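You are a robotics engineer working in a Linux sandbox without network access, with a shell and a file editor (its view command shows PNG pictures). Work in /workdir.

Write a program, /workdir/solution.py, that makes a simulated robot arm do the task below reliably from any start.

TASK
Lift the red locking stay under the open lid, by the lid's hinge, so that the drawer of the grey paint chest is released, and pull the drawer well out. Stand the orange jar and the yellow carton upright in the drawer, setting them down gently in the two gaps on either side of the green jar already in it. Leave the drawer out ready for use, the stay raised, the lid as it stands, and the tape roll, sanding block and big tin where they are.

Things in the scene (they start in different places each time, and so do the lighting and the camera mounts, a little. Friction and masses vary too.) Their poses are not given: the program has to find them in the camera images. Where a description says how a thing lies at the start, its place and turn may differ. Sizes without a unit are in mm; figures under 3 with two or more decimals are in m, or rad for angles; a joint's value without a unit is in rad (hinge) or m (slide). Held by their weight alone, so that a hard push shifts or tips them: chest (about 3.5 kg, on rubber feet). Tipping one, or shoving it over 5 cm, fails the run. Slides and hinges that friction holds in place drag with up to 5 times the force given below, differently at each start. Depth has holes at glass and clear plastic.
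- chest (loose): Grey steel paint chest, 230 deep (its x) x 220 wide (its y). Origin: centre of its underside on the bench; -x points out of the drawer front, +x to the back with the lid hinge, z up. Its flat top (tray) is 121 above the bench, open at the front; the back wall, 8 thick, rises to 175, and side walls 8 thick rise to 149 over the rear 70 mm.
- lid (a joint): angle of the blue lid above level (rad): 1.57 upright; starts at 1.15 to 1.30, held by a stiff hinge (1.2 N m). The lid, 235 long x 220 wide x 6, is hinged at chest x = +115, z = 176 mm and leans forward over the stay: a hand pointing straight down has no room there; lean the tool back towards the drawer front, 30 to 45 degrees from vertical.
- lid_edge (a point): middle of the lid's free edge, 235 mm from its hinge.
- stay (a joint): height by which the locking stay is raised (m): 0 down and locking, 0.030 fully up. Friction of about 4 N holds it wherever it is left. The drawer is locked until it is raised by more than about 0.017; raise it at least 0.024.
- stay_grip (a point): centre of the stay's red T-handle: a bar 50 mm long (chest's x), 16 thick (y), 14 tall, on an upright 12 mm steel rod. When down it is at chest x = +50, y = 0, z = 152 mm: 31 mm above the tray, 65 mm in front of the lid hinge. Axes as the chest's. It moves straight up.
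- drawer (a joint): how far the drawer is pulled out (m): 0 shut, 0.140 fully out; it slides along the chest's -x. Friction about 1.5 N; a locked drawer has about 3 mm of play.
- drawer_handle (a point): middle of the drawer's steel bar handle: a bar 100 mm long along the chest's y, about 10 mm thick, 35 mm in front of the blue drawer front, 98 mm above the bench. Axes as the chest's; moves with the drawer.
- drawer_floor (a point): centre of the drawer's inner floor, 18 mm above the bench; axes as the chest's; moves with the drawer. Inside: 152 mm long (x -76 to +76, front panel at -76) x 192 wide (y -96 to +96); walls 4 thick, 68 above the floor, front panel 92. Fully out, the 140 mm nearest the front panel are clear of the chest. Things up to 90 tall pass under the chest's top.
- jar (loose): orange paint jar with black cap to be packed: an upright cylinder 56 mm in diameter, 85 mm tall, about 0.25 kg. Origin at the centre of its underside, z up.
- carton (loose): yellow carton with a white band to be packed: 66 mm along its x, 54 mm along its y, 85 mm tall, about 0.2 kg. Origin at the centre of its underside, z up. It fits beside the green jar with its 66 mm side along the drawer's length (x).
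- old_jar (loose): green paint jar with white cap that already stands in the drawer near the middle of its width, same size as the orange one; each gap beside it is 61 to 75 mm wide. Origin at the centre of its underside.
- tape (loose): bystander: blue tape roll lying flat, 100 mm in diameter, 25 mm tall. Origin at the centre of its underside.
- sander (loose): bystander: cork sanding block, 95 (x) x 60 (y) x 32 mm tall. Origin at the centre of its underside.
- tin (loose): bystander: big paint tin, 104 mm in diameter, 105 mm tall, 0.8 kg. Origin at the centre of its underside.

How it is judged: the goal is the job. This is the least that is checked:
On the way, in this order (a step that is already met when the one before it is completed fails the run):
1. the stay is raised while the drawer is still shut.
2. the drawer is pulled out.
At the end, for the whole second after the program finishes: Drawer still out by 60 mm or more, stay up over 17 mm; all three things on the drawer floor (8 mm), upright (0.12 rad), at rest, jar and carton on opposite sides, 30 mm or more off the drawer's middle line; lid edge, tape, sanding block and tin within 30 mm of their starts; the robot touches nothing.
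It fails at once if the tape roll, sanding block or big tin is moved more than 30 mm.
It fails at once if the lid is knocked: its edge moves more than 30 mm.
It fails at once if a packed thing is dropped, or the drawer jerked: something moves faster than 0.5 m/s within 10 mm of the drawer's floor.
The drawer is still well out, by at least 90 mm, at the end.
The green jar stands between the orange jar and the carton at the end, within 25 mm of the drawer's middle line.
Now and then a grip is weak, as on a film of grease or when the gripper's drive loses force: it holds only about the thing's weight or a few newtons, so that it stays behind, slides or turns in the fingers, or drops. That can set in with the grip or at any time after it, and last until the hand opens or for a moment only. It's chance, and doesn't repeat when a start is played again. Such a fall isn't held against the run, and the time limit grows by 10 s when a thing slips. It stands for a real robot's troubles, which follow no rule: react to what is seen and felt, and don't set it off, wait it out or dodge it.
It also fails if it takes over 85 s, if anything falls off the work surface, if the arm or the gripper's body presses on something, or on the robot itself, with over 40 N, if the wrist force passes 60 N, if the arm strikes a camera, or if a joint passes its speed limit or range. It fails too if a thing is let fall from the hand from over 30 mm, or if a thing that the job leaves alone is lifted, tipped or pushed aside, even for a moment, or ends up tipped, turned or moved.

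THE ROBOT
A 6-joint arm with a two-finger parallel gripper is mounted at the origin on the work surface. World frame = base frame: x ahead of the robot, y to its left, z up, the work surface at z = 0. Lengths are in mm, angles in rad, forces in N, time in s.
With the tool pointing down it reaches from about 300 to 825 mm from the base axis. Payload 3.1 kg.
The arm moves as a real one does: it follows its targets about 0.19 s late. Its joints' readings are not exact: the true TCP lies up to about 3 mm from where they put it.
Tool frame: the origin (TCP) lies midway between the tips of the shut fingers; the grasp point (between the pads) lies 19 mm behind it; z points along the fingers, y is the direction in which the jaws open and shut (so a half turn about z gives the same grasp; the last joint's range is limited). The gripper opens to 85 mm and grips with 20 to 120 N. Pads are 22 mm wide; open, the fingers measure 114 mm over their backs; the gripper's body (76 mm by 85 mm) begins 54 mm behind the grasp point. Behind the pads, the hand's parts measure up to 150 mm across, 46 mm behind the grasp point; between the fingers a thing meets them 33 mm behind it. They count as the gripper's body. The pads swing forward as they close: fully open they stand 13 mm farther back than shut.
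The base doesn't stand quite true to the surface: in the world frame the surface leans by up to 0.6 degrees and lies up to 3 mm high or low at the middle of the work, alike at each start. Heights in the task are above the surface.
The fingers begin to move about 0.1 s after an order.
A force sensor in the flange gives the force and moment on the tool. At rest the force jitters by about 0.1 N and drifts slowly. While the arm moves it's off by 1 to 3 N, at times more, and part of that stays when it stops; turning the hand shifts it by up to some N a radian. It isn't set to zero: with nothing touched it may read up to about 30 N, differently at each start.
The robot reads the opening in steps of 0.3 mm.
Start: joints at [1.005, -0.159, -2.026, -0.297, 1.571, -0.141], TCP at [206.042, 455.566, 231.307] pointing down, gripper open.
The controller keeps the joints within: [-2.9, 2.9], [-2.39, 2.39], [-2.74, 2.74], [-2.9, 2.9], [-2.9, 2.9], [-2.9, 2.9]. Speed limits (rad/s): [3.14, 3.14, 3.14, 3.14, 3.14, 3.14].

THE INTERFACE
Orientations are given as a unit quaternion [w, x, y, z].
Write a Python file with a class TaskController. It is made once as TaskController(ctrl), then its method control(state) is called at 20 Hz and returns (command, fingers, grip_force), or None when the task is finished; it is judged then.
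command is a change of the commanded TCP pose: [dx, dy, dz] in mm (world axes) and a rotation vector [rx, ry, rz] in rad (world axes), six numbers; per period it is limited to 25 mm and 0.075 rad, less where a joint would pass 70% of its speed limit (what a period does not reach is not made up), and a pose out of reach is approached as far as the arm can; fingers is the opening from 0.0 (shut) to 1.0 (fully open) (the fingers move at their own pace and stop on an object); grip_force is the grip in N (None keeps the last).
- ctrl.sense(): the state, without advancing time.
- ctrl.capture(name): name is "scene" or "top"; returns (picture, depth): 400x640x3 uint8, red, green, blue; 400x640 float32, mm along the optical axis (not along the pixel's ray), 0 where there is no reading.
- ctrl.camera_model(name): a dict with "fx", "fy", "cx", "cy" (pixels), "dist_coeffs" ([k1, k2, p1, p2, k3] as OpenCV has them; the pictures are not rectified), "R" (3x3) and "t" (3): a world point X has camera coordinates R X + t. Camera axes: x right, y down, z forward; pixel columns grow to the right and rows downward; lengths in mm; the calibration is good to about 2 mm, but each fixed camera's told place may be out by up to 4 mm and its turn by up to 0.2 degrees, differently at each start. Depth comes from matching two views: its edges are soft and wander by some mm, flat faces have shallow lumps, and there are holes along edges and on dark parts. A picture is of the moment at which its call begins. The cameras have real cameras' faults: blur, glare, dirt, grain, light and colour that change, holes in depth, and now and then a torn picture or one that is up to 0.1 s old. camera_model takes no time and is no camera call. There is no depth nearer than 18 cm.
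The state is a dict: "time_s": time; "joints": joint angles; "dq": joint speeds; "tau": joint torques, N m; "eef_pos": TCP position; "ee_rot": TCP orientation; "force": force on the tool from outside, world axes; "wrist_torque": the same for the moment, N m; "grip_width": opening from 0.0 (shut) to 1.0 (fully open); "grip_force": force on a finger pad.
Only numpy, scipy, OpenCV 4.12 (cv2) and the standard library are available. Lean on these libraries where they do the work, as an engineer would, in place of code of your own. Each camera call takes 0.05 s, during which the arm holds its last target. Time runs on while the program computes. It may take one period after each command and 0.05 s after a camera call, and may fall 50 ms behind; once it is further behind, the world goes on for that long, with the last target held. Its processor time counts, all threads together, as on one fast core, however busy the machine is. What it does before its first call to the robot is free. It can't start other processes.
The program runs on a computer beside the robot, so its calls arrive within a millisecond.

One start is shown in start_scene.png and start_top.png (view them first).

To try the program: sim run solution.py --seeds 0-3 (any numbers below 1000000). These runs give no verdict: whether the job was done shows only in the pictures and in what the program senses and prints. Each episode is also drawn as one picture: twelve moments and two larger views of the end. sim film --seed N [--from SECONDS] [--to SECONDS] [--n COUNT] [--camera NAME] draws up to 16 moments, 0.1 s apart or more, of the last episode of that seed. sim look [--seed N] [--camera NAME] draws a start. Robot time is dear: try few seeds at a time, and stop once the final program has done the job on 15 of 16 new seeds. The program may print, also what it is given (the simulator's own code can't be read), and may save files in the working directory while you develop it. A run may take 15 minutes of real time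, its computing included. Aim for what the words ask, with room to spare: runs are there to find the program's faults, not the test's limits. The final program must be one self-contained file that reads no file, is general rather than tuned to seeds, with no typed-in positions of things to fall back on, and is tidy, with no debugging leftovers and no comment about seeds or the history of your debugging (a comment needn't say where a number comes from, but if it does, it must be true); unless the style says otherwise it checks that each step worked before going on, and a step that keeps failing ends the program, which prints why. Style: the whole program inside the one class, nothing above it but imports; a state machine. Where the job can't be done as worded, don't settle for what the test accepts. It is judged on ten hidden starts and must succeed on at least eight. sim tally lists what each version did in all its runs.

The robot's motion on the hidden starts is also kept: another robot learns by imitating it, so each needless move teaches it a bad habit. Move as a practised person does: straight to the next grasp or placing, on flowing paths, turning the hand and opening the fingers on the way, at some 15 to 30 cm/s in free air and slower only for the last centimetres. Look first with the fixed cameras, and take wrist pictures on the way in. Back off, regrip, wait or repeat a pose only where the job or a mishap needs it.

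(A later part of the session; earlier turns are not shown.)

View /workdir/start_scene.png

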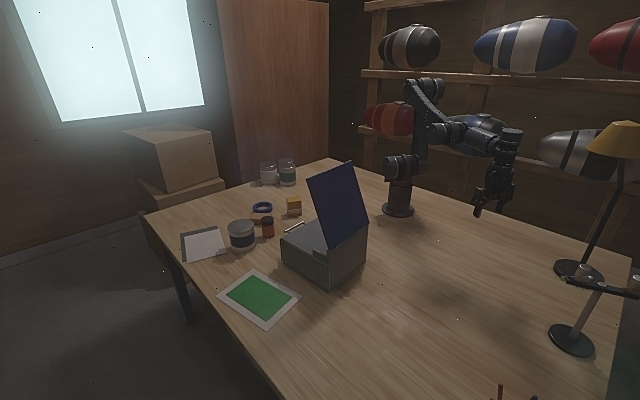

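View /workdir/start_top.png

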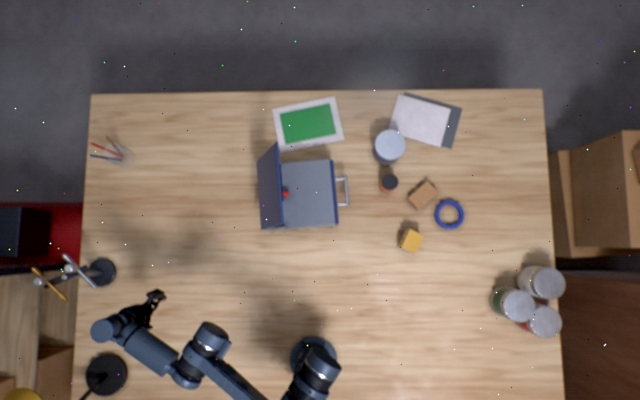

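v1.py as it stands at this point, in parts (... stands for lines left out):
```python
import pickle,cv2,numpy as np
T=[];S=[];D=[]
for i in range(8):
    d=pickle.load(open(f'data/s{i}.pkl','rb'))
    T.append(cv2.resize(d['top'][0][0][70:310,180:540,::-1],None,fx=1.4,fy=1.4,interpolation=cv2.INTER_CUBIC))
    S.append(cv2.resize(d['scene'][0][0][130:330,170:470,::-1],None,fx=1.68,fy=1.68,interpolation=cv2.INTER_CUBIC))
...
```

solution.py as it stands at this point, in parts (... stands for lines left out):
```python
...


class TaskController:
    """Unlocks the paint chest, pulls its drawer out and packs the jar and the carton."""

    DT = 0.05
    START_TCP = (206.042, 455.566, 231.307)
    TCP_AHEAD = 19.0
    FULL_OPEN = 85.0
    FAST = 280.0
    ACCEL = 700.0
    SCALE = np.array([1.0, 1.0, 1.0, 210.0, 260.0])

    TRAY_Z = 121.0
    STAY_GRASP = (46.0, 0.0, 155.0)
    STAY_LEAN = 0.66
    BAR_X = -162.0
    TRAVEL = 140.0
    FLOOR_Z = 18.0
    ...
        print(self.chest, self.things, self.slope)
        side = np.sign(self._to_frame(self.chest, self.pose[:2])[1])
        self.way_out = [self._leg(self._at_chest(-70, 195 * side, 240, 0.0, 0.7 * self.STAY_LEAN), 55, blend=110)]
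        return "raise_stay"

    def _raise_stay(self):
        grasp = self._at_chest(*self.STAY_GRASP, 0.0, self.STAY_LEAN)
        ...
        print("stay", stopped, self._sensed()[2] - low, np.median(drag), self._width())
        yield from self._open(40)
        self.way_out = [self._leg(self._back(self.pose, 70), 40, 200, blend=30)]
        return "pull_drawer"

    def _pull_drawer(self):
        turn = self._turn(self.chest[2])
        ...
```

```bash
cd /workdir; cp solution.py v0.py; cat > solution.py <<'E'
import cv2
import numpy as np
from scipy import ndimage
from scipy.spatial.transform import Rotation


class TaskController:
    """Unlocks the paint chest, pulls its drawer out and packs the jar and the carton.

    A state machine. Each state is a generator that yields once per control period and returns
    the name of the next state, or None to end the program:

        survey -> raise_stay -> pull_drawer -> pick -> pack -> pick -> pack -> inspect
        pick -> set_aside    for a thing that blocks the drawer or can't be gripped for packing
        inspect -> pick      after a slip; pick -> stand_up if the thing has toppled

    Units are mm, rad, N and s. A hand pose is [x, y, z, yaw, lean] of the grasp point, where yaw
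    is the heading of the tool's x axis and lean tips the fingers towards that heading. A frame
    is [x, y, yaw] on the bench as the top camera sees it; self.shift, which is found by touch,
    takes the camera's positions to the robot's. Heights are above the bench.
    """

    # Robot
    PERIOD = 0.05
    START_TCP = (206.042, 455.566, 231.307)
    TCP_AHEAD = 19.0                                    # of the grasp point
    FLANGE_BEHIND = 165.0
    FULL_OPEN = 85.0
    SPEED = 280.0
    ACCELERATION = 700.0
    PATH_SCALE = np.array([1.0, 1.0, 1.0, 210.0, 260.0])   # a radian counts as so many mm of path
    UP = np.array([0.0, 0.0, 1.0])

    # Chest, in its own frame with the drawer shut
    TRAY_Z = 121.0
    STAY_GRASP = (46.0, 0.0, 155.0)
    STAY_LEAN = 0.66
    FRONT_X = -115.0                                    # the chest's front, and the panel's inner face
    PANEL_X = -127.0
    BAR_X = -162.0
    FLOOR_Z = 18.0
    FULL_TRAVEL = 140.0
    ROOMY_TRAVEL = 128.0                                # still leaves the hand ample room in the drawer
    LEAST_TRAVEL = 108.0

    # Things
    HALF_SIZE = {"jar": (28.0, 28.0), "carton": (33.0, 27.0)}
    HEIGHT = 85.0
    GRIP_Z = 71.0                                       # above the thing's underside
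    HOVER_Z = 160.0
    CARRY_Z = 216.0
    SAFE_GAP = 6.0
    MAX_TRIES = 4

    def __init__(self, ctrl):
        self.ctrl = ctrl
        self.camera = ctrl.camera_model("top")
        self.eye = -self.camera["R"].T @ self.camera["t"]
        self.rays = self._pixel_rays()
        self.state = ctrl.sense()
        self.forces, self.moments = [], []

        self.pose = np.r_[self.START_TCP + self.TCP_AHEAD * self.UP, self._sensed()[3], 0.0]
        self.sent = self.pose.copy()
        self.opening, self.grip = self.FULL_OPEN, 20.0
        self.way_out = []                # legs that lead clear of the last place and begin the next path

        self.slope = None                # of the bench
        self.shift = np.zeros(2)
        self.chest = None
        self.clutter = None              # points on everything that is to be left alone
        self.things = {}                 # unpacked things: name -> (frame, half sizes, height)
        self.stay_lifts = 0
        self.travel = self.wanted_travel = 0.0
        self.bar = None                  # where the hand left the drawer's handle
        self.gaps = None                 # name -> its place in the chest's frame

        self.thing = self.grasp = self.purpose = None
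        self.held_width = 0.0
        self.failures = {}
        self.name = "survey"
        self.steps = self._survey()

    def control(self, state):
        self.state = state
        self.forces = self.forces[-13:] + [np.array(state["force"])]
        self.moments = self.moments[-13:] + [np.array(state["wrist_torque"])]
        while True:
            try:
                next(self.steps)
                break
            except StopIteration as end:
                self.name = end.value
                if self.name is None:
                    return None
                self.steps = getattr(self, "_" + self.name)()
        (old_tcp, old_turn), (tcp, turn) = self._tcp(self.sent), self._tcp(self.pose)
        self.sent = self.pose.copy()
        command = np.r_[tcp - old_tcp, (turn * old_turn.inv()).as_rotvec()]
        return command, self.opening / self.FULL_OPEN, self.grip

    def _retry(self, why, state):
        """Counts a failure and returns the state that deals with it, or None if it keeps recurring."""
        self.failures[why] = self.failures.get(why, 0) + 1
        if self.failures[why] >= self.MAX_TRIES:
            return self._give_up(f"{why} ({self.MAX_TRIES} times)")
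        print(f"At {self.state['time_s']:.1f} s {why}; trying again.")
        return state

    @staticmethod
    def _give_up(why):
        print(f"Stopped: {why}.")

    # ------------------------------------------------------------------ states

    def _survey(self):
        image, cloud = self._look()
        self.chest = self._find_chest(image, cloud)
        self.things = {name: self._find_standing(name, image, cloud) for name in self.HALF_SIZE}
        if self.chest is None or None in self.things.values():
            yield from self._wait(4)
            return self._retry("the chest, the jar or the carton was not found", "survey")
        self.clutter = self._find_clutter(image, cloud)
        side = np.sign(self._to_frame(self.chest, self.pose[:2])[1])
        past_lid = self._at_chest(-75, 195 * side, 295, 0.0, self.STAY_LEAN / 2)
        self.way_out = [self._leg(past_lid, 55, blend=120)]
        return "raise_stay"

    def _raise_stay(self):
        # After a slip the stay may be anywhere in its travel, so it is gripped at mid height.
        grasp = self._raised(self._at_chest(*self.STAY_GRASP, 0.0, self.STAY_LEAN), 14 * (self.stay_lifts > 0))
        across = self._chest_axis(1)
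        self.grip = 20.0
        legs = self.way_out + [self._leg(self._backed(grasp, 100), 45, blend=60)] if self.way_out else []
        blocked = yield from self._reach(legs + [self._leg(self._backed(grasp, 22), 45, 220),
                                                 self._leg(grasp, 45, 80)])
        free = self._force()
        if not blocked:
            yield from self._close_centred(across, free, 16)
        if blocked or not 11 < self._width() < 21:
            yield from self._open(45)
            yield from self._move([self._leg(self._backed(self.pose, 60), 45, 150)])
            self.way_out = []
            return self._retry("the stay was not gripped", "raise_stay")
        self.shift += across[:2] * (across @ (self._sensed() - grasp)[:3])

        self.grip = 60.0
        _, at_top = yield from self._slide(self.UP, 26, 55, 38, 25, [across], free)
        self.stay_lifts += 1
        held = self._width() > 11
        yield from self._open(40)
        if not (at_top and held):
            self.way_out = []
            return self._retry("the stay slipped before it was fully up", "raise_stay")
        self.way_out = [self._leg(self._backed(self.pose, 70), 40, 220, blend=30)]
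        return self._next_job()

    def _pull_drawer(self):
        along, across = self._chest_axis(0), self._chest_axis(1)
        grasp = self._at_chest(self.BAR_X - self.travel, 0, 107, -np.pi / 2)
        self.grip = 20.0
        legs = self.way_out or [self._leg(self._at_height(self.pose, 180), self.opening, blend=40)]
        blocked = yield from self._reach(legs + [self._leg(self._raised(grasp, 73), 26, blend=48),
                                                 self._leg(self._raised(grasp, 22), 26, 220),
                                                 self._leg(grasp, 26, 65)])
        self.way_out = []
        if blocked:
            on_chest = self._sensed()[2] - grasp[2] > 18
            self.shift += along[:2] * (-5 if on_chest else 5)
            return self._retry("a finger met the drawer's handle or front", "pull_drawer")
        if not self.travel and self.stay_lifts < 2 and self._stay_looks_low(self._look(3)[1]):
            return self._back_to_stay("the stay is not high enough")
        free = self._force()
        yield from self._close_centred(along, free, 10)
        if not 6 < self._width() < 15:
            yield from self._open(26)
            return self._retry("the drawer's handle was not gripped", "pull_drawer")

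        distance = self.wanted_travel - self.travel
        moved, _ = yield from self._slide(-along, distance - 3, 150, distance - 1.5, 18, [across, self.UP], free)
        slack = max(self._width() - 10, 0) / 2
        self.travel += moved - slack
        self.bar = self._sensed()[:2] + slack * along[:2]
        yield from self._open(24)
        if self.travel < 10:
            self.travel = 0.0
            return self._back_to_stay("the drawer is still locked")
        if self.travel < self.wanted_travel - 10:
            return self._retry("the drawer stopped short", "pull_drawer")
        return self._next_job()

    def _back_to_stay(self, why):
        self.way_out = [self._leg(self._at_height(self.pose, 220), self.opening, blend=60)]
        return self._retry(why, "raise_stay")

    def _pick(self):
        name = self.thing
        grasp, size, opening = self.grasp
        legs = self._route(grasp, opening, 42, [self.HOVER_Z, self.CARRY_Z])
        blocked = yield from self._reach(legs + [self._leg(self._raised(grasp, 24), opening, 220),
                                                 self._leg(grasp, opening, 80)])
        if blocked:
            return self._retry(f"the hand met something beside the {name}", "inspect")
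        self.grip, self.opening = 60.0 if self.purpose == "stand_up" else 40.0, 0.0
        yield
        if self.purpose == "pack" and self.gaps is None:
            self._measure_gaps(*self._look())
        yield from self._close()
        self.held_width = self._width()
        if abs(self.held_width - size) > 6:
            yield from self._open(opening)
            return self._retry(f"the {name} was not gripped squarely", "inspect")
        self.grasp = self._sensed(), size, opening
        return self.purpose

    def _pack(self):
        name = self.thing
        grasp, size, _ = self.grasp
        while self.gaps is None:
            if (yield from self._carry(self._route(self._viewpoint(self._drawer_middle()), 0, 0, [self.CARRY_Z]))):
                return self._retry(f"the {name} slipped from the hand", "inspect")
            self._measure_gaps(*self._look())
            if self.gaps is None and not self._retry("the green jar was not seen", "pack"):
                return None
        off_centre = self._to_frame(grasp[[0, 1, 3]], self.things[name][0][:2] + self.shift)[0]
        x, y = self.gaps[name]
        seat = self._at_chest(x, y + off_centre, self.FLOOR_Z + self.GRIP_Z, -np.pi / 2)
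        legs = self._route(seat, 0, 94, [self.CARRY_Z]) + [self._leg(self._raised(seat, 92), 0, 180)]
        while True:
            # Slowly past the green jar's cap and the wall's rim, then down to the floor.
            if self.pose[2] > seat[2] + 70:
                legs += [self._leg(self._raised(seat, 65), 0, 50)]
            outcome = yield from self._set_down(legs, seat, 100)
            if outcome == "lost":
                return self._retry(f"the {name} slipped from the hand", "inspect")
            if outcome == "down":
                break
            if not self._retry(f"the {name} caught on the edge of its gap", "pack"):
                return None
            away = np.r_[self._away_from_contact(), 0, 0, 0]
            seat = seat + 3.5 * away
            clear = self._raised(self._sensed(), 7)
            legs = [self._leg(clear, 0, 60, blend=3), self._leg(np.r_[seat[:2], clear[2], seat[3:]], 0, 25)]
        yield from self._open(size + 8)
        del self.things[name]
        return self._next_job()

    def _set_aside(self):
        """Stands the thing on a free spot, turned so that it can be packed from there."""
        name = self.thing
        _, size, opening = self.grasp
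        crosswise = size < 2 * self.HALF_SIZE[name][0]
        yaw = self.chest[2] - np.pi / 2
        if crosswise:
            yaw += np.pi / 2 * (1 if self.pose[3] > yaw + 0.5 else -1)
        spot = self._free_spot(yaw, 0.0)
        if spot is None:
            return self._give_up(f"there is no free spot for the {name}")
        legs = self._route(spot, 0, 12, [self.GRIP_Z + 30, self.GRIP_Z + 65, self.CARRY_Z])
        if (yield from self._set_down(legs, spot, 120)) != "down":
            return self._retry(f"the {name} slipped from the hand", "inspect")
        yield from self._open(opening)
        self.things[name] = np.r_[self._sensed()[:2] - self.shift, self.chest[2]], self.HALF_SIZE[name], self.HEIGHT
        return self._next_job()

    def _stand_up(self):
        """Turns a toppled thing a quarter turn about the jaws' axis and sets it down."""
        name, opening = self.thing, self.grasp[2]
        spot = self._free_spot(self.pose[3], self.pose[4] - np.sign(self.pose[4]) * np.pi / 2)
        if spot is None:
            return self._give_up(f"there is no free spot for the {name}")
        outcome = yield from self._set_down(self._route(spot, 0, 25, [150, self.CARRY_Z]), spot, 120)
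        if outcome != "down":
            return self._retry(f"the {name} slipped from the hand", "inspect")
        yield from self._open(opening)
        return "inspect"

    def _inspect(self):
        """Clears the top camera's view and finds the thing last handled, or at the end both."""
        names = [self.thing] if self.things else list(self.HALF_SIZE)
        place = self.pose[:2] if self.things else self._drawer_middle()
        top = max(self.CARRY_Z, self.pose[2] + 20) if self.things else 190
        self.grip = 20.0
        for reach in (None, 330.0, 620.0):
            yield from self._move(self._route(self._viewpoint(place, top, reach), self.opening, 0, [top], False))
            yield from self._settle(6.0)
            image, cloud = self._look()
            packed = [name for name in names if self._is_packed(name, image, cloud)]
            found = {name: self._find_standing(name, image, cloud) or (yield from self._find_at_rest(name, image, cloud))
                     for name in ()}
            for name in names:
                if name not in packed:
                    found[name] = self._find_standing(name, image, cloud) or (yield from self._find_at_rest(name))
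            if None not in found.values():
                break
        else:
            return self._give_up(f"the {' or the '.join(found)} is neither on the bench nor upright in the drawer")
        for name in packed:
            self.things.pop(name, None)
        self.things.update(found)
        if not self.things and len(packed) == len(self.HALF_SIZE):
            print("Done: the jar and the carton stand in the drawer.")
            return None
        return self._next_job()

    # ------------------------------------------------------------------ planning

    def _next_job(self):
        """Chooses the next state and, for a pick, the thing, the grasp and what follows it."""
        if not self.things:
            return "inspect"
        names = list(self.things)
        if not self.travel:
            limit = min(self.FULL_TRAVEL, self._drawer_room(self.clutter))
            if limit < self.LEAST_TRAVEL:
                return self._give_up("something that must be left alone is in the drawer's way")
            travels = np.linspace(limit, min(limit, self.ROOMY_TRAVEL), 3)
            self.wanted_travel = min(travels, key=lambda t: sum(self._hinders(name, t, False) for name in names))
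            names = [name for name in names if self._hinders(name, self.wanted_travel, True)]
            if not names:
                return "pull_drawer"

        # The farther thing goes first, which leaves the camera a clear view into the drawer.
        names.sort(key=lambda name: -np.linalg.norm(self.things[name][0][:2] - self.chest[:2]))
        options = [(name, purpose) for purpose in ("pack", "set_aside") for name in names
                   if self.travel or purpose != "pack"]
        best = None
        for name, purpose in options:
            others = [other for other in self.things if other != name]
            gap, grasp = self._best_grasp(name, self._obstacles(self.travel, others), purpose == "set_aside")
            if best is None or gap > best[0] + 2:
                best = gap, name, grasp, purpose
            if gap >= self.SAFE_GAP:
                break
        gap, self.thing, self.grasp, self.purpose = best
        if gap <= 0:
            return self._give_up(f"there is no room to grip the {self.thing}")
        if self.things[self.thing][2] < self.HEIGHT:
            self.purpose = "stand_up"
        return "pick"

    def _drawer_room(self, points):
        """How far the drawer can come out before it, its handle or the hand nears one of the points."""
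        x, y = self._to_frame(self.chest, points[:, :2]).T
        high = points[:, 2] > 75
        front = np.select([high & (abs(y) < 22), high & (abs(y) < 56), abs(y) < 114],
                          [self.BAR_X - 30, self.BAR_X - 5, self.PANEL_X], np.inf)
        return np.min((front - x)[x < self.FRONT_X], initial=np.inf) - 7

    def _hinders(self, name, travel, any_side):
        """Whether the thing would be struck by the drawer, or be too hemmed in to grip with it out."""
        return (self._drawer_room(self._outline(*self.things[name])) < travel
                or self._best_grasp(name, self._obstacles(travel, []), any_side)[0] < self.SAFE_GAP)

    def _best_grasp(self, name, obstacles, any_side):
        """Returns the clearance and (pose, size gripped, opening) of a roomy grasp with little turning."""
        frame, half, height = self.things[name]
        centre, packing_yaw = frame[:2] + self.shift, self.chest[2] - np.pi / 2
        grasps = []
        if height < self.HEIGHT:
            # Near its top end, leaning less where that would fold the wrist in towards the base.
            axis = self._turn(frame[2])[:, 0]
            lean = np.pi / 4 + 0.4 * axis @ centre / np.linalg.norm(centre)
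            yaw = self._hand_yaw(frame[2], centre, self.pose[3])
            pose = self._at(centre + 27 * axis, height / 2 + 6, yaw, -lean * np.cos(yaw - frame[2]))
            grasps.append((pose, 2 * half[1]))
        else:
            if name == "jar":
                sides = [(packing_yaw + turn, 2 * half[0]) for turn in np.radians(np.arange(-90, 90, 15))]
            else:
                sides = [(frame[2] - np.pi / 2, 2 * half[0])] + [(frame[2], 2 * half[1])] * any_side
            grasps += [(self._at(centre, self.GRIP_Z, self._hand_yaw(yaw, centre, packing_yaw)), size)
                       for yaw, size in sides]
        options = []
        for pose, size in grasps:
            for spare, cost in ((22, 0.0), (14, 3.0)):
                opening = min(size + spare, self.FULL_OPEN)
                gap = self._clearance(pose, opening, obstacles)
                merit = min(gap, 14) + 10 * (gap >= self.SAFE_GAP) - cost - 2 * abs(pose[3] - packing_yaw)
                options.append((merit, gap, (pose, size, opening)))
        return max(options, key=lambda option: option[0])[1:]

    @staticmethod
    def _hand_yaw(yaw, xy, wanted):
        """Of the half turns that give the same grasp, the one nearest to wanted that the last joint allows."""
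        straight = np.arctan2(xy[1], xy[0]) - 0.14
        turns = yaw + np.pi * np.arange(-3, 4)
        return min(turns[abs(turns - straight) < 2.55], key=lambda turn: abs(turn - wanted))

    def _free_spot(self, yaw, lean):
        """The nearest hand pose that stands the held thing clear of everything, the open drawer included."""
        obstacles = self._obstacles(self.FULL_TRAVEL, [name for name in self.things if name != self.thing])
        spots = self.pose[:2] + 15.0 * np.mgrid[-20:21, -20:21].reshape(2, -1).T
        radius = np.hypot(*spots.T)
        spots = spots[(radius > 400) & (radius < 650) & (spots[:, 0] > 280)]
        detour = np.hypot(*(spots - self.pose[:2]).T) + 0.5 * np.hypot(*(spots - self._drawer_middle()).T)
        for xy in spots[np.argsort(detour)]:
            if np.hypot(*(obstacles[:, :2] - xy).T).min() < 62 or self._to_frame(self.chest, xy)[0] > self.PANEL_X:
                continue
            spot = self._at(xy, self.GRIP_Z, self._hand_yaw(yaw, xy, yaw), lean)
            regrip = self._at(xy, self.GRIP_Z, self.chest[2] - np.pi / 2)
            if min(self._clearance(pose, self.FULL_OPEN, obstacles) for pose in (spot, regrip)) > 16:
                return spot
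        return None

    def _viewpoint(self, xy, height=CARRY_Z, reach=None):
        """A pose with the whole arm to the right of xy, from where it hides nothing near xy."""
        radius = np.linalg.norm(xy)
        bearing = np.arctan2(xy[1], xy[0]) - 175 / radius
        place = self._turn(bearing)[:, 0] * (reach or np.clip(radius - 30, 380, 620))
        return self._at(place, height, self._hand_yaw(self.pose[3], place, self.pose[3]))

    def _drawer_middle(self):
        return self._from_frame(self.chest, (self.FRONT_X - self.travel / 2, 0)) + self.shift

    def _outline(self, frame, half, height):
        """Points on the rim of a thing's top; equal half sizes mean a round thing."""
        angles = np.linspace(0, 2 * np.pi, int(4 * sum(half) / 5), endpoint=False)
        rim = np.c_[np.cos(angles), np.sin(angles)]
        if half[0] != half[1]:
            rim = np.clip(rim * np.sqrt(2), -1, 1)
        return np.c_[self._from_frame(frame, rim * half), np.full(len(rim), height)]

    def _obstacles(self, travel, names):
        """Points, in the robot's frame, on the clutter, the named things and the chest with its drawer so far out."""
        parts = [self.clutter] + [self._outline(*self.things[name]) for name in names]
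        for front, back, half_width, height in ((self.FRONT_X, 115, 110, self.TRAY_Z),
                                                (self.FRONT_X - travel, self.FRONT_X, 100, 86),
                                                (self.PANEL_X - travel, self.FRONT_X - travel, 109, 110),
                                                (self.BAR_X - 5 - travel, self.PANEL_X - travel, 50, 103)):
            frame = np.r_[self._from_frame(self.chest, ((front + back) / 2, 0)), self.chest[2]]
            parts.append(self._outline(frame, ((back - front) / 2, half_width), height))
        tops = np.vstack(parts)
        points = np.vstack([tops[tops[:, 2] > drop] - drop * self.UP for drop in (0, 25, 50, 75)])
        points[:, :2] += self.shift
        points[:, 2] += self._bench(points[:, :2])
        return points

    def _clearance(self, pose, opening, obstacles, loaded=False):
        """Distance, up to 40, from the obstacles to a model of the hand made of boxes about the tool axis."""
        near = obstacles[(abs(obstacles[:, :2] - pose[:2]) < 110 + 150 * abs(pose[4])).all(1)]
        x, y, z = ((near - pose[:3]) @ self._tcp(pose)[1].as_matrix()).T
        jaw, tip = opening / 2, self.TCP_AHEAD - 11 * (opening / self.FULL_OPEN) ** 2
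        boxes = [(12, jaw + 15, tip), (14, jaw + 24, -24), (19, jaw + 33, -33), (40, 45, -52)]
        if loaded:
            boxes.append((33, jaw, self.GRIP_Z + 10))
        return min(np.linalg.norm(np.maximum([abs(x) - half_x, abs(y) - half_y, z - end], 0), axis=0).min(initial=40)
                   for half_x, half_y, end in boxes)

    def _route(self, goal, opening, straight, heights, loaded=None):
        """Legs up and over to above the goal, as low and as rounded as the obstacles allow.

        The last `straight` mm down to the goal stay vertical; with none the route ends at the goal.
        """
        loaded = opening == 0 if loaded is None else loaded
        obstacles = self._obstacles(self.travel, [name for name in self.things if name != self.thing])
        rise = 10 if loaded else 42

        def legs(height, first, second):
            up = self._at_height(self.pose, height)
            if self.way_out or up[2] < self.pose[2] + 25 and self.pose[2] > self.HOVER_Z:
                out = self.way_out
            else:
                out = [self._leg(up, self.opening, blend=np.clip(up[2] - self.pose[2] - rise, 1, first))]
            over = self._at_height(goal, height)
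            return out + [self._leg(over, opening, blend=np.clip(over[2] - goal[2] - straight, 1, second))]

        def clearance(route):
            points = self._path(route + [self._leg(goal, opening)] * (straight > 0))[0]
            along = np.r_[0, np.cumsum(np.linalg.norm(np.diff(points[:, :5], axis=0), axis=1))]
            points = points[np.searchsorted(along, np.linspace(0, along[-1], 36) * 0.9999)]
            aside = np.minimum(*(np.hypot(*(points[:, :2] - end[:2]).T) for end in (self.pose, goal))) > 1
            return min((self._clearance(p[:5] / self.PATH_SCALE, self.held_width if loaded else p[5], obstacles, loaded)
                        for p in points[aside]), default=40)

        for height in heights:
            for first, second in ((110, 110), (55, 110), (110, 30), (55, 30), (28, 110), (28, 30)):
                route = legs(height, first, second)
                if clearance(route) >= 12:
                    break
            else:
                continue
            break
        self.way_out = []
        return route

    # ------------------------------------------------------------------ frames and poses

    @staticmethod
    def _turn(angle):
        cos, sin = np.cos(angle), np.sin(angle)
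        return np.array([[cos, -sin], [sin, cos]])

    def _to_frame(self, frame, xy):
        return (xy - frame[:2]) @ self._turn(frame[2])

    def _from_frame(self, frame, xy):
        return np.asarray(xy) @ self._turn(frame[2]).T + frame[:2]

    def _chest_axis(self, index):
        return np.r_[self._turn(self.chest[2])[:, index], 0]

    def _bench(self, xy):
        """World z of the bench, which is taken to cross zero in the middle of the arm's reach."""
        return (xy - [500.0, 0.0]) @ self.slope

    def _at(self, xy, height, yaw, lean=0.0):
        return np.r_[xy, self._bench(xy) + height, yaw, lean]

    def _at_chest(self, x, y, height, yaw, lean=0.0):
        return self._at(self._from_frame(self.chest, (x, y)) + self.shift, height, self.chest[2] + yaw, lean)

    def _at_height(self, pose, height):
        return self._at(pose[:2], height, *pose[3:])

    @staticmethod
    def _raised(pose, distance):
        return pose + [0, 0, distance, 0, 0]

    def _backed(self, pose, distance):
        return pose - np.r_[self._tcp(pose)[1].apply([0, 0, distance]), 0, 0]

    def _tcp(self, pose):
        turn = Rotation.from_euler("ZYX", [pose[3], -pose[4], np.pi])
        return pose[:3] + turn.apply([0, 0, self.TCP_AHEAD]), turn

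    # ------------------------------------------------------------------ touch

    def _sensed(self):
        axes = Rotation.from_quat(self.state["ee_rot"], scalar_first=True).as_matrix()
        return np.r_[self.state["eef_pos"] - self.TCP_AHEAD * axes[:, 2],
                     np.arctan2(axes[0, 1], -axes[1, 1]), np.arctan2(axes[2, 0], -axes[2, 2])]

    def _width(self):
        return self.state["grip_width"] * self.FULL_OPEN

    def _force(self):
        return np.mean(self.forces[-3:], axis=0)

    @staticmethod
    def _change(readings):
        """The newest reading less those of half a second ago, which takes out the sensor's offset."""
        return readings[-1] - np.median(readings[:7], axis=0)

    def _lost(self):
        return self._width() < self.held_width - 7

    def _away_from_contact(self):
        """Level direction from the point where the held thing's underside is pressed to the tool axis."""
        force, moment = self._change(self.forces), 1000 * self._change(self.moments)
        depth = self.FLANGE_BEHIND + self.GRIP_Z
        contact = np.array([-moment[1], moment[0]]) - depth * force[:2]
        return -contact / np.linalg.norm(contact)

    # ------------------------------------------------------------------ motion

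    def _leg(self, pose, opening, speed=SPEED, blend=0.0):
        """A straight stretch up to the pose; blend is how far before it the path curves into the next leg."""
        return np.r_[pose * self.PATH_SCALE, opening], speed, blend

    def _path(self, legs):
        """Close-set points (scaled pose and opening) along the legs, and the speed limit at each."""
        corners = [self._leg(self.pose, self.opening)[0]] + [leg[0] for leg in legs]
        lengths = np.maximum(np.linalg.norm(np.diff(corners, axis=0)[:, :5], axis=1), 1e-6)
        points, limits = [corners[0]], [legs[0][1]]
        left = lengths[0]
        for i, (corner, speed, blend) in enumerate(legs):
            cut = 0.0
            if i + 1 < len(legs):
                cut = min(blend, left, lengths[i + 1] * blend / (blend + legs[i + 1][2] + 1e-9))
            entry = corner + (corners[i] - corner) * cut / lengths[i]
            piece = list(np.linspace(points[-1], entry, int((left - cut) / 1.5) + 3)[1:])
            if cut:
                leave = corner + (corners[i + 2] - corner) * cut / lengths[i + 1]
                u = np.linspace(0, 1, int(cut) + 3)[1:, None]
                piece += list((1 - u) ** 2 * entry + 2 * u * (1 - u) * corner + u ** 2 * leave)
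            points += piece
            limits += [speed] * len(piece)
            left = lengths[min(i + 1, len(legs) - 1)] - cut
        points, limits = np.array(points), np.array(limits, float)
        moving = np.r_[True, np.linalg.norm(np.diff(points[:, :5], axis=0), axis=1) > 1e-4]
        return points[moving], limits[moving]

    def _move(self, legs, stop=None, give_way=None):
        """Follows the legs with bounded acceleration. Returns True if stop() ended the move."""
        points, limits = self._path(legs)
        if len(points) < 3:
            return False
        steps = np.diff(points[:, :5], axis=0)
        lengths = np.linalg.norm(steps, axis=1)
        bends = np.linalg.norm(np.diff(steps / lengths[:, None], axis=0), axis=1) / lengths[1:]
        squares = np.r_[0, np.minimum(limits[1:-1] ** 2, 1.2 * self.ACCELERATION / (bends + 1e-9)), 0]
        ramp = 2 * self.ACCELERATION * np.r_[0, np.cumsum(lengths)]
        speeding_up = np.minimum.accumulate(squares - ramp) + ramp
        slowing_down = np.minimum.accumulate((squares + ramp)[::-1])[::-1] - ramp
        speeds = np.sqrt(np.maximum(np.minimum(speeding_up, slowing_down), 0))
        times = np.r_[0, np.cumsum(2 * lengths / (speeds[1:] + speeds[:-1]))]
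        offset = np.zeros(5)
        for time in np.linspace(0, times[-1], int(np.ceil(times[-1] / self.PERIOD)) + 1)[1:]:
            if stop and stop():
                return True
            if give_way:
                offset[:3] += give_way()
            point = np.array([np.interp(time, times, column) for column in points.T])
            self.pose, self.opening = point[:5] / self.PATH_SCALE + offset, point[5]
            yield
        return False

    def _halt(self):
        """Takes the target back to where the arm is, so that it stops pushing."""
        self.pose[:3] += np.clip(self._sensed()[:3] - self.pose[:3], -20, 20)

    @staticmethod
    def _wait(periods):
        for _ in range(periods):
            yield

    def _settle(self, tolerance, stop=None):
        """Lets the arm catch up with its target. Returns True if stop() came first."""
        for _ in range(16):
            if stop and stop():
                return True
            if np.linalg.norm(self._sensed()[:3] - self.pose[:3]) < tolerance:
                break
            yield
        return False

    def _reach(self, legs):
        """Moves to a grasp. Returns True if the fingers met something on the way in."""
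        goal = legs[-1][0][:5] / self.PATH_SCALE
        back = (self._backed(goal, 1) - goal)[:3]

        def met():
            return np.linalg.norm(self._sensed()[:3] - goal[:3]) < 55 and back @ self._change(self.forces) > 7

        blocked = (yield from self._move(legs, met)) or (yield from self._settle(3.0, met))
        if blocked:
            self._halt()
            yield
        return blocked

    def _carry(self, legs):
        """Returns True if the held thing was lost on the way."""
        return (yield from self._move(legs, self._lost)) or (yield from self._settle(6.0, self._lost))

    def _set_down(self, legs, seat, speed):
        """Carries the thing along the legs and lowers it by feel. Returns "down", "caught" or "lost"."""
        def pressed():
            return self._change(self.forces)[2] > 3.5

        def stop():
            offset = (self._sensed() - seat)[:3]
            return self._lost() or (np.hypot(*offset[:2]) < 8 and offset[2] < 112 and pressed())

        while True:
            if (legs[-1][0] if legs else self.pose)[2] > seat[2] + 8:
                legs = legs + [self._leg(self._raised(seat, 6), 0, speed)]
            stopped = yield from self._move(legs + [self._leg(self._raised(seat, -13), 0, 18)], stop)
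            if self._lost() and np.hypot(*(self.pose - seat)[:2]) > 8:
                return "lost"
            self._halt()
            yield from self._wait(2)
            if self._lost():
                return "lost"
            if not stopped or pressed():
                # A thing that has slid down in the fingers meets the ground early.
                return "down" if self._sensed()[2] < seat[2] + 30 else "caught"
            legs = []

    def _give_way(self, axes, free):
        """A small step that relieves the force along the given axes."""
        forces = np.array(axes) @ (self.state["force"] - free)
        return np.clip(0.03 * (forces - np.clip(forces, -2, 2)), -0.6, 0.6) @ np.array(axes)

    def _slide(self, direction, quick, speed, distance, most_force, soft_axes, free):
        """Draws a gripped slide, quickly at first, until it has come the distance or meets its stop.

        Returns how far the hand came and whether a stop was felt.
        """
        start = self._sensed()[:3]
        drags, came = [], [0.0]

        def at_stop():
            load = -direction @ (self.state["force"] - free)
            slowed = len(drags) > 5 and came[-1] - came[-2] < 2
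            return load > most_force or (slowed and load > np.percentile(drags, 70) + 3.5)

        def done():
            came.append(direction @ (self._sensed()[:3] - start))
            if came[-1] > 3 and came[-1] - came[-2] > 0.5:
                drags.append(-direction @ (self.state["force"] - free))
            return came[-1] > distance or at_stop() or self._width() < 5

        step = np.r_[direction, 0, 0]
        yield from self._move([self._leg(self.pose + max(quick, 1) * step, 0, speed),
                               self._leg(self.pose + (distance + 16) * step, 0, 20)],
                              done, lambda: self._give_way(soft_axes, free))
        felt = at_stop()
        self._halt()
        yield from self._wait(2)
        return direction @ (self._sensed()[:3] - start), felt

    def _close_centred(self, axis, free, size):
        """Closes gently on a fixed part while the arm gives way along the jaws' axis."""
        self.opening = min(self.opening, size + 18)
        for _ in range(30):
            self.opening = max(self.opening - 2.5, 0.0)
            self.pose[:3] += self._give_way([axis], free)
            yield
            if self._width() < size + 1 and abs(axis @ (self.state["force"] - free)) < 8:
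                break
        yield from self._close()

    def _close(self):
        self.opening = 0.0
        for _ in range(24):
            before = self._width()
            yield
            if abs(self._width() - before) < 0.4 and (self.state["grip_force"] > 0.5 or before < 2):
                return

    def _open(self, width):
        self.opening = width
        for _ in range(16):
            yield
            if self._width() > width - 3:
                return

    # ------------------------------------------------------------------ camera

    def _pixel_rays(self):
        camera = self.camera
        matrix = np.array([[camera["fx"], 0, camera["cx"]], [0, camera["fy"], camera["cy"]], [0, 0, 1]])
        pixels = np.dstack(np.meshgrid(np.arange(640.0), np.arange(400.0)))
        flat = cv2.undistortPoints(pixels.reshape(-1, 1, 2), matrix, np.array(camera["dist_coeffs"]))
        return (np.dstack([flat.reshape(400, 640, 2), np.ones((400, 640))]) @ camera["R"]).astype(np.float32)

    def _project(self, frame, points):
        """Pixels of points given as x and y in the frame and height above the bench."""
        camera = self.camera
        xy = self._from_frame(frame, points[..., :2])
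        world = np.concatenate([xy, points[..., 2:] + self._bench(xy)[..., None]], -1)
        matrix = np.array([[camera["fx"], 0, camera["cx"]], [0, camera["fy"], camera["cy"]], [0, 0, 1]])
        pixels, _ = cv2.projectPoints(world.reshape(-1, 3) @ camera["R"].T + camera["t"], np.zeros(3), np.zeros(3),
                                      matrix, np.array(camera["dist_coeffs"]))
        return pixels.reshape(xy.shape)

    def _plane_points(self, height):
        """x and y at which each pixel's ray passes the given height."""
        return self.eye[:2] + self.rays[..., :2] * ((height - self.eye[2]) / self.rays[..., 2:])

    def _look(self, count=4):
        """Merges a few pictures. Returns colour, and x, y and height for each pixel (NaN without depth)."""
        pictures, depths = (np.array(part) for part in zip(*[self.ctrl.capture("top") for _ in range(count)]))
        image = (pictures.sum(0, dtype=np.float32) - pictures.max(0) - pictures.min(0)) / (count - 2)
        readings = (depths > 0).sum(0)
        depth = np.where(readings > 1, depths.sum(0) / np.maximum(readings, 1), np.nan).astype(np.float32)
        offsets = self.rays * depth[..., None]

        bench = (offsets[::4, ::4] + self.eye).reshape(-1, 3)
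        bench = bench[(np.hypot(bench[:, 0], bench[:, 1]) < 850) & (bench[:, 0] > 150) & (abs(bench[:, 2]) < 25)]
        design = np.c_[bench[:, :2] - [500.0, 0.0], np.ones(len(bench))]
        flat = np.ones(len(bench), bool)
        for _ in range(3):
            plane = np.linalg.lstsq(design[flat], bench[flat, 2], rcond=None)[0]
            flat = abs(design @ plane - bench[:, 2]) < 7
        if self.slope is None:
            self.slope = plane[:2]

        # The depth's scale is less sure than the bench's height, so it is set by the bench.
        cloud = self.eye + offsets * self.eye[2] / (self.eye[2] - plane[2])
        cloud[..., 2] -= self._bench(cloud[..., :2])
        return image, cloud

    def _fit(self, image, frame, model, reach, turn):
        """Moves the frame, by up to about reach and turn, so that the model's edges lie on colour edges.

        model(eye) lists the edges' end points, given the camera's place in the frame.
        Returns the frame and a score.
        """
        frame, span = np.array(frame, float), np.array([reach, reach, turn], float)
        offsets, ticks = np.arange(-8, 8.1, 0.25), np.linspace(-1, 1, 11)
        trials = np.stack(np.meshgrid(ticks, ticks, ticks if turn else [0]), -1).reshape(-1, 3)
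        channels = np.array([[0.2, 0.2, 0.2], [0.7, 0, -0.7], [-0.5, 1, -0.5]])    # hue counts more than shade
        for _ in range(3):
            edges = np.array(model(self._to_frame(frame, self.eye[:2])), float)
            ends = self._project(frame, edges)
            along = ends[:, 1] - ends[:, 0]
            length = np.hypot(*along.T)
            normal = along[:, ::-1] * [1, -1] / length[:, None]
            motion = np.array([((self._project(frame + step, edges) - ends).mean(1) * normal).sum(1)
                               for step in np.diag(span)]).T
            samples = (ends[:, 0, None, None] + along[:, None, None] * np.linspace(0.1, 0.9, 7)[:, None, None]
                       + normal[:, None, None] * offsets[:, None]).astype(np.float32)
            profiles = cv2.remap(image, samples.reshape(-1, len(offsets), 2), None, cv2.INTER_CUBIC)
            profiles = profiles.reshape(len(edges), 7, -1, 3).mean(1) @ channels.T
            contrast = np.linalg.norm(ndimage.gaussian_filter1d(profiles, 1.6, axis=1, order=1), axis=2)
            contrast *= length[:, None] / np.sqrt(contrast.max(1, keepdims=True) + 1e-3)
            scores = sum(np.interp(moved, offsets, row) for moved, row in zip(motion @ trials.T, contrast))
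            frame += trials[np.argmax(scores)] * span
            span /= 3.5
        return frame, scores.max() / length.sum()

    def _patch(self, values, frame, xs, ys, height):
        """The per-pixel values over a rectangle of the frame at the given height, as a flat list."""
        x, y = np.meshgrid(np.arange(*xs, 3.0), np.arange(*ys, 3.0))
        pixels = self._project(frame, np.c_[x.ravel(), y.ravel(), np.full(x.size, height)])
        columns, rows = np.clip(pixels.round(), 0, [639, 399]).astype(int).T
        return values[rows, columns]

    @staticmethod
    def _ring_mean(values, outer, inner=-1.0):
        """Mean over a disc or ring about each pixel; radii in pixels."""
        radius = np.hypot(*np.mgrid[-15:16, -15:16])
        kernel = ((radius <= outer) & (radius > inner)).astype(np.float32)
        return cv2.filter2D(values.astype(np.float32), -1, kernel / kernel.sum())

    @staticmethod
    def _peak(score):
        return np.unravel_index(np.argmax(cv2.GaussianBlur(score.astype(np.float32), (0, 0), 1.5)), score.shape)

    # ------------------------------------------------------------------ edge models

    def _drawer_edges(self, travel):
        """The front panel, the handle's bar and, once they show, the glinting rims of the side walls."""
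        edges = [((x - travel, y, 110), (x - travel, y + 50, 110))
                 for x in (self.FRONT_X, self.PANEL_X) for y in (-100, -50, 0, 50)]
        edges += [((self.BAR_X + x - travel, y, 98), (self.BAR_X + x - travel, y + 35, 98))
                  for x in (-5, 5) for y in (-35, 0)]
        if travel:
            edges += [((self.PANEL_X - travel, y, 110), (self.FRONT_X - travel, y, 110)) for y in (-108, 108)]
            edges += [((x - travel, y, 86), (x + 40 - travel, y, 86)) for x in (-105, -65) for y in (-102, -94, 94, 102)]
        return edges

    def _chest_edges(self, travel):
        edges = [((x, y, self.TRAY_Z), (x + 50, y, self.TRAY_Z)) for x in (-110, -60, -10) for y in (-110, 110)]
        stay_z = 189 if travel else 159
        return edges + [((27, y, stay_z), (50, y, stay_z)) for y in (-8, 8)] + self._drawer_edges(travel)

    def _carton_edges(self, eye):
        """The top's rim, and the white band on the sides that the camera sees well."""
        corners = np.array([(1, 1), (-1, 1), (-1, -1), (1, -1)]) * self.HALF_SIZE["carton"]
        edges = []
        for a, b in zip(corners, np.roll(corners, -1, 0)):
            middle = (a + b) / 2
            band_shows = (eye - middle) @ middle / np.hypot(*middle) > 250
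            for z in (self.HEIGHT, 47, 25) if band_shows else (self.HEIGHT,):
                edges += [((*a, z), (*middle, z)), ((*middle, z), (*b, z))]
        return edges

    @staticmethod
    def _cap_edges(eye, radius=27.5, top=HEIGHT, thickness=16.0):
        """A round cap's outline: its upper rim on the far side, its lower rim on the camera's side."""
        angles = np.linspace(0, 2 * np.pi, 17)
        rim = radius * np.c_[np.cos(angles), np.sin(angles)]
        heights = top - thickness * ((rim[:-1] + rim[1:]) @ eye > 0)
        return [((*a, z), (*b, z)) for a, b, z in zip(rim, rim[1:], heights)]

    @staticmethod
    def _lying_edges(half_width, height, marks):
        """A toppled thing with its top end towards +x; marks are the x of the colour borders across it."""
        edges = [((x, y, height), (x + 28, y, height)) for x in (-42, -14, 14) for y in (-half_width, half_width)]
        return edges + [((x, y, height), (x, y + half_width, height))
                        for x in (-42.5, 42.5, *marks) for y in (-half_width, 0)]

    # ------------------------------------------------------------------ recognition

    def _find_chest(self, image, cloud):
        height, radius = cloud[..., 2], np.hypot(cloud[..., 0], cloud[..., 1])
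        labels, _ = ndimage.label(ndimage.binary_opening(
            (abs(height - self.TRAY_Z) < 12) & (radius > 250) & (radius < 900), np.ones((3, 3))))
        areas = np.bincount(labels.ravel(), minlength=2)[1:]
        if areas.max() < 2000:
            return None
        tray = cloud[labels == 1 + np.argmax(areas)][:, :2]
        centre, _, degrees = cv2.minAreaRect(tray.astype(np.float32))
        lid = cloud[(height > 200) & (height < 420)][:, :2] - centre
        lid = lid[np.hypot(*lid.T) < 190]
        # Seen edge on, the lid may give no depth; the stay and the walls also mark the back.
        raised = cloud[(height > 138) & (height < 200)][:, :2] - centre
        back = np.vstack([lid, raised[np.hypot(*raised.T) < 150]])
        if not len(back):
            return None
        yaw = max(np.radians(degrees) + np.pi / 2 * np.arange(-2, 2),
                  key=lambda angle: np.median(back, axis=0) @ self._turn(angle)[:, 0])
        x, y = (tray @ self._turn(yaw)).T
        origin = self._turn(yaw) @ [np.percentile(x, 1) + 113, np.percentile(y, [2, 98]).mean()]
        return self._fit(image, np.r_[origin, yaw], lambda _: self._chest_edges(0), 9, 0.08)[0]

    def _on_open_bench(self, xy):
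        """Whether the points are within reach and outside the chest and its drawer."""
        radius = np.hypot(xy[..., 0], xy[..., 1])
        inside = False
        if self.chest is not None:
            x, y = np.moveaxis(self._to_frame(self.chest, xy), -1, 0)
            inside = (x < 135) & (x > self.PANEL_X - self.travel - 12) & (abs(y) < 122)
        return (radius > 280) & (radius < 830) & np.logical_not(inside)

    def _likeness(self, name, image, cloud):
        """For each pixel, from 0 to 1, how much it looks like the carton's yellow or the jar's black cap."""
        colour = self._ring_mean(image, 5)
        if name == "carton":
            return np.clip((colour[..., :2].min(2) - colour[..., 2]) / (colour.mean(2) + 20) / 0.4, 0, 1)
        bench = np.median(image[::4, ::4][abs(cloud[::4, ::4, 2]) < 10].mean(1))
        return np.clip(2.4 - 2 * colour.max(2) / bench, 0, 1)

    def _find_standing(self, name, image, cloud):
        """The thing as (frame, half sizes, height) if it stands upright on the bench, else None."""
        height, spots = cloud[..., 2], self._plane_points(self.HEIGHT)
        hole = 0.5 * np.isnan(height)
        level = self._ring_mean(((height > 73) & (height < 98)) + hole, 6)
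        alone = 1 - self._ring_mean((height > 65) + hole, 15, 12.5)
        score = np.clip(level + alone - 1, 0, 1) * self._likeness(name, image, cloud) * self._on_open_bench(spots)
        peak = self._peak(score)
        if score[peak] < 0.2 or level[peak] < 0.55:
            return None
        return self._fit_standing(name, image, spots[peak])

    def _fit_standing(self, name, image, xy):
        if name == "jar":
            fits = [self._fit(image, np.r_[xy, 0], self._cap_edges, 10, 0)]
        else:
            fits = [self._fit(image, np.r_[xy, yaw], self._carton_edges, 9, 0.3) for yaw in np.arange(6) * np.pi / 6]
        return max(fits, key=lambda fit: fit[1])[0], self.HALF_SIZE[name], self.HEIGHT

    def _find_lying(self, name, image, cloud):
        """The thing as (frame, half sizes, height) if it lies on the bench, its top towards the frame's +x."""
        height = cloud[..., 2]
        score = self._ring_mean((height > 42) & (height < 76), 6) * self._on_open_bench(self._plane_points(55))
        peak = self._peak(score)
        if score[peak] < 0.7:
            return None
        start = self._plane_points(55)[peak]
        blob = cloud[(height > 42) & (height < 76)][:, :2]
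        centre = blob[np.hypot(*(blob - start).T) < 60].mean(0)
        if name == "jar":
            shapes = [(28.0, 56.0, self._lying_edges(26, 38, [26.5]))]
        else:
            shapes = [(w, h, self._lying_edges(w, h, [-17.5, 4.5])) for w, h in ((33.0, 54.0), (27.0, 66.0))]
        fits = [(*self._fit(image, np.r_[centre, yaw], lambda _: edges, 9, 0.3), half_width, top)
                for half_width, top, edges in shapes for yaw in np.arange(12) * np.pi / 6]
        frame, _, half_width, top = max(fits, key=lambda fit: fit[1])
        return frame, (self.HEIGHT / 2, half_width), top

    def _find_at_rest(self, name):
        """Watches a toppled thing until it has stopped rolling."""
        last = None
        for _ in range(8):
            found = self._find_lying(name, *self._look(3))
            if found is None or (last and np.linalg.norm(found[0][:2] - last[0][:2]) < 2.5):
                return found
            last = found
            yield from self._wait(4)
        return None

    def _find_clutter(self, image, cloud):
        """Points on whatever else stands on the bench."""
        height = cv2.medianBlur(np.nan_to_num(cloud[..., 2], nan=-99).astype(np.float32), 3)
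        level = cv2.morphologyEx(height, cv2.MORPH_GRADIENT, np.ones((3, 3))) < 25
        x, y = np.moveaxis(self._to_frame(self.chest, cloud[..., :2]), -1, 0)
        chest = (abs(x) < 150) & (abs(y) < 128) | (abs(x - self.BAR_X) < 25) & (abs(y) < 65)
        radius = np.hypot(cloud[..., 0], cloud[..., 1])
        mask = level & (height > 12) & (height < 200) & (radius > 200) & (radius < 900) & ~chest
        for frame, half, _ in self.things.values():
            mask &= (abs(self._to_frame(frame, cloud[..., :2])) > np.array(half) + 3).any(2)
        labels, _ = ndimage.label(ndimage.binary_opening(mask, np.ones((2, 2))), np.ones((3, 3)))
        parts = [np.zeros((0, 3))]
        for label in 1 + np.flatnonzero(np.bincount(labels.ravel())[1:] >= 25):
            blob = labels == label
            top, points = np.median(height[blob]), cloud[blob]
            if abs(top - 105) < 10 and 350 < len(points) < 950:
                # The tin is tall enough to meet the hand, and depth blurs its rim: take that from colour.
                start = np.r_[np.median(points[:, :2], axis=0), 0]
                frame, _ = self._fit(image, start, lambda eye: self._cap_edges(eye, 52, 105, 0), 10, 0)
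                parts.append(self._outline(frame, (53, 53), 105))
            points[:, 2] = np.minimum(height[blob], top) + 5 * (top < 50)
            parts.append(points[::3])
        return np.vstack(parts)

    def _stay_looks_low(self, cloud):
        x, y = np.moveaxis(self._to_frame(self.chest, cloud[..., :2]), -1, 0)
        heights = cloud[..., 2][(abs(x - 45) < 25) & (abs(y) < 12) & (abs(cloud[..., 2] - 170) < 35)]
        return len(heights) > 30 and np.percentile(heights, 75) < 167    # blur takes some 15 mm off the thin bar

    def _measure_gaps(self, image, cloud):
        """Finds the open drawer and the green jar, and shares out the gaps; leaves them None if hidden."""
        drawer = np.r_[self._from_frame(self.chest, (-self.travel, 0)), self.chest[2]]
        hidden = ~(self._patch(cloud[..., 2], drawer, (-125, -10), (-100, 100), 100) < 135)
        x, y = np.moveaxis(self._to_frame(drawer, self._plane_points(self.FLOOR_Z + self.HEIGHT)), -1, 0)
        score = self._ring_mean(abs(cloud[..., 2] - self.FLOOR_Z - self.HEIGHT) < 12, 7)
        peak = self._peak(score * ((abs(y) < 20) & (abs(x + 45) < 45)))
        if hidden.mean() > 0.3 or score[peak] < 0.5:
            return
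        top = self.FLOOR_Z + self.HEIGHT
        green, _ = self._fit(image, np.r_[self._plane_points(top)[peak], 0],
                             lambda eye: self._cap_edges(eye, 28, top, 8), 9, 0)
        drawer, _ = self._fit(image, drawer, lambda _: self._drawer_edges(0), 9, 0)
        self.travel = -self._to_frame(self.chest, drawer[:2])[0]
        self.chest, _ = self._fit(image, self.chest, lambda _: self._chest_edges(self.travel), 2.5, 0.01)
        along = self._chest_axis(0)[:2]
        self.shift += along * (along @ (self.bar - self._at_chest(self.BAR_X - self.travel, 0, 0, 0)[:2]))

        # The carton gets the wider gap. The jar, being round, gains room by standing a little fore or aft.
        green_x, green_y = self._to_frame(self.chest, green[:2])
        side = 1.0 if green_y < 0 else -1.0
        front, back = self.FRONT_X - self.travel, self.FRONT_X
        middle = (front + back) / 2 - 4
        play = max(self.travel - 120, 0) / 2
        spare = 12 - abs(green_y)
        wanted = np.sqrt(56 ** 2 - (56 - np.clip(12 - spare, 0, 6)) ** 2)
        jar_x = np.clip(green_x + wanted * (1 if green_x < middle else -1), middle - play, middle + play)
        apart = np.sqrt(56 ** 2 - min(abs(jar_x - green_x), 25) ** 2)
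        self.gaps = {"carton": (np.clip(green_x, middle - play / 3, middle + play / 3), (green_y + side * 124) / 2),
                     "jar": (jar_x, (green_y - side * (apart + 68)) / 2)}

        for name, (frame, _, height) in self.things.items():
            in_view = (self._patch(cloud[..., 2], frame, (-45, 46), (-45, 46), height) > 125).mean() < 0.01
            if name != self.thing and height == self.HEIGHT and in_view:
                self.things[name] = self._fit_standing(name, image, frame[:2])

    def _is_packed(self, name, image, cloud):
        """Whether the thing's top is seen level and at its upright height in its gap."""
        if self.gaps is None:
            return False
        top = self.FLOOR_Z + self.HEIGHT
        x, y = np.moveaxis(self._to_frame(self.chest, self._plane_points(top)) - self.gaps[name], -1, 0)
        level = self._ring_mean((abs(cloud[..., 2] - top) < 12) + 0.6 * np.isnan(cloud[..., 2]), 5)
        return (level * ((abs(x) < 30) & (abs(y) < 10))).max() > 0.58
E
python3 - <<'E'
s=open('/workdir/solution.py').read()
a=s.index("            found = {name: self._find_standing(name, image, cloud) or (yield from self._find_at_rest(name, image, cloud))")
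b=s.index("            for name in names:\n                if name not in packed:")
s=s[:a]+"            found = {}\n"+s[b:]
open('/workdir/solution.py','w').write(s)
E
cat > off.py <<'E'
# offline kinematic stand-in: recorded pictures, ideal lagged arm; checks planning, joint ranges, lid clearance
import pickle,sys,time,numpy as np
from scipy.spatial.transform import Rotation as Ro
from solution import TaskController as T
np.set_printoptions(precision=1,suppress=True,linewidth=200)
def make(i):
    d=pickle.load(open(f'data/s{i}.pkl','rb'))
    class C:
        k=0
        def camera_model(s,n): return d[n+'_m']
        def sense(s): return d['st']
        def capture(s,n): s.k+=1; return d[n][s.k%4]
    o=T(C()); t=time.process_time()
    try: next(o.steps); print('survey yielded')
    except StopIteration as e: pass
    o.t=time.process_time()-t; return o
def ik(o,pose):
    p,R=o._tcp(pose); R=R.as_matrix(); w=p-232.51*R[:,2]; q1=np.arctan2(w[1],w[0])-np.arcsin(70.29/np.hypot(*w[:2]))
    er=np.array([np.cos(q1),np.sin(q1),0]); ey=np.array([-np.sin(q1),np.cos(q1),0]); t4=np.arctan2(-R[2,2],R[:,2]@er)
    link=er*np.sin(t4)+np.array([0,0,np.cos(t4)]); w1=w-207.65*link; D=np.hypot(w1@er,w1[2]-234.23)
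    q3=-np.arccos(np.clip((D*D-338.05**2-356.35**2)/(2*338.05*356.35),-1,1)); q5=np.arccos(-R[:,2]@ey)
    return q1,q3,q5,w,w1
if __name__=='__main__':
  for i in (map(int,sys.argv[1:]) if sys.argv[1:] else range(24)):
    o=make(i); t=time.process_time(); n=o._next_job(); t=time.process_time()-t
    msg=f'{i} cpu {o.t:.2f} {t:.2f} nclut {len(o.clutter)} room {o._drawer_room(o.clutter):.0f} {n} travel {o.wanted_travel:.0f}'
    if n=='pick':
        o.pose=o.grasp[0].copy(); t=time.process_time(); sp=o._free_spot(o.chest[2]-np.pi/2,0); msg+=f' ASIDE {o.thing} {o.grasp} -> {sp} {time.process_time()-t:.2f}'
    else:
        o.travel=o.wanted_travel
        while o.things:
            n=o._next_job(); others=[k for k in o.things if k!=o.thing]
            msg+=f' | {o.thing} {o.purpose} yaw {np.degrees(o.grasp[0][3]):.0f} open {o.grasp[2]} gap {o._clearance(o.grasp[0],o.grasp[2],o._obstacles(o.travel,others)):.0f}'; del o.things[o.thing]
    print(msg)
E
python3 off.py
```

```text
0 cpu 0.22 0.01 nclut 1861 room 159 pick travel 140 ASIDE jar (array([ 591.2, -168.5,   71.7,   -0.2,    0. ]), 56.0, 78.0) -> [ 576.2 -273.5   72.2   -0.2    0. ] 0.03
1 cpu 0.22 0.03 nclut 1943 room 429 pull_drawer travel 140 | jar pack yaw 11 open 78.0 gap 40 | carton pack yaw -39 open 85.0 gap 40
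2 cpu 0.22 0.03 nclut 1970 room 196 pick travel 140 ASIDE carton (array([ 598. , -209.3,   71.9,   -0.5,    0. ]), 54.0, 76.0) -> [ 403.  -359.3   72.3   -0.2    0. ] 0.07
3 cpu 0.23 0.03 nclut 1960 room 533 pull_drawer travel 140 | jar pack yaw 2 open 78.0 gap 40 | carton pack yaw 82 open 85.0 gap 40
4 cpu 0.22 0.03 nclut 1827 room 295 pull_drawer travel 140 | carton pack yaw -54 open 85.0 gap 40 | jar pack yaw -11 open 78.0 gap 22
5 cpu 0.25 0.04 nclut 1856 room 374 pull_drawer travel 140 | jar pack yaw -6 open 78.0 gap 40 | carton pack yaw -58 open 85.0 gap 40
6 cpu 0.23 0.03 nclut 1910 room 452 pull_drawer travel 140 | carton pack yaw 44 open 85.0 gap 36 | jar pack yaw -3 open 78.0 gap 40
7 cpu 0.23 0.03 nclut 1916 room 329 pull_drawer travel 140 | carton pack yaw -42 open 85.0 gap 40 | jar pack yaw -7 open 78.0 gap 40
8 cpu 0.23 0.04 nclut 1819 room 457 pull_drawer travel 140 | jar pack yaw 7 open 78.0 gap 22 | carton pack yaw -27 open 85.0 gap 40
9 cpu 0.24 0.04 nclut 1906 room 171 pull_drawer travel 140 | jar pack yaw 7 open 78.0 gap 35 | carton pack yaw 83 open 85.0 gap 40
10 cpu 0.25 0.04 nclut 1858 room 189 pick travel 140 ASIDE carton (array([ 606.1, -171.8,   70.7,    0. ,    0. ]), 54.0, 76.0) -> [ 561.1 -321.8   71.    -0.2    0. ] 0.06
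11 cpu 0.24 0.03 nclut 1829 room 364 pull_drawer travel 140 | carton pack yaw 5 open 85.0 gap 40 | jar pack yaw -12 open 78.0 gap 40
12 cpu 0.24 0.03 nclut 1958 room 449 pull_drawer travel 140 | jar pack yaw -8 open 78.0 gap 40 | carton pack yaw -97 open 85.0 gap 14
13 cpu 0.25 0.03 nclut 1840 room 219 pull_drawer travel 140 | jar pack yaw -6 open 78.0 gap 40 | carton pack yaw -21 open 85.0 gap 40
14 cpu 0.26 0.04 nclut 1952 room 242 pull_drawer travel 140 | carton pack yaw -72 open 85.0 gap 40 | jar pack yaw 9 open 78.0 gap 40
15 cpu 0.26 0.04 nclut 1865 room 278 pull_drawer travel 140 | jar pack yaw -11 open 78.0 gap 40 | carton pack yaw -27 open 85.0 gap 20
16 cpu 0.25 0.04 nclut 2001 room 267 pull_drawer travel 134 | jar pack yaw -4 open 78.0 gap 32 | carton pack yaw -23 open 85.0 gap 6
17 cpu 0.26 0.04 nclut 1895 room 219 pull_drawer travel 140 | carton pack yaw -62 open 85.0 gap 40 | jar pack yaw -3 open 78.0 gap 32
18 cpu 0.25 0.04 nclut 1921 room 211 pick travel 140 ASIDE carton (array([ 504.9, -195.4,   71.9,   -0.8,    0. ]), 66.0, 85.0) -> [ 609.9 -210.4   71.9   -0.2    0. ] 0.05
19 cpu 0.26 0.04 nclut 1824 room 484 pull_drawer travel 140 | carton pack yaw 40 open 85.0 gap 40 | jar pack yaw -11 open 78.0 gap 22
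20 cpu 0.26 0.04 nclut 1846 room 180 pull_drawer travel 140 | jar pack yaw 1 open 78.0 gap 40 | carton pack yaw 38 open 85.0 gap 40
21 cpu 0.24 0.04 nclut 1933 room 290 pull_drawer travel 140 | jar pack yaw -10 open 78.0 gap 40 | carton set_aside yaw -59 open 76.0 gap 30
22 cpu 0.23 0.03 nclut 1858 room 286 pull_drawer travel 140 | carton pack yaw 76 open 85.0 gap 40 | jar pack yaw 4 open 78.0 gap 40
23 cpu 0.23 0.04 nclut 1993 room 453 pull_drawer travel 140 | jar pack yaw -10 open 78.0 gap 40 | carton set_aside yaw 22 open 76.0 gap 40
```

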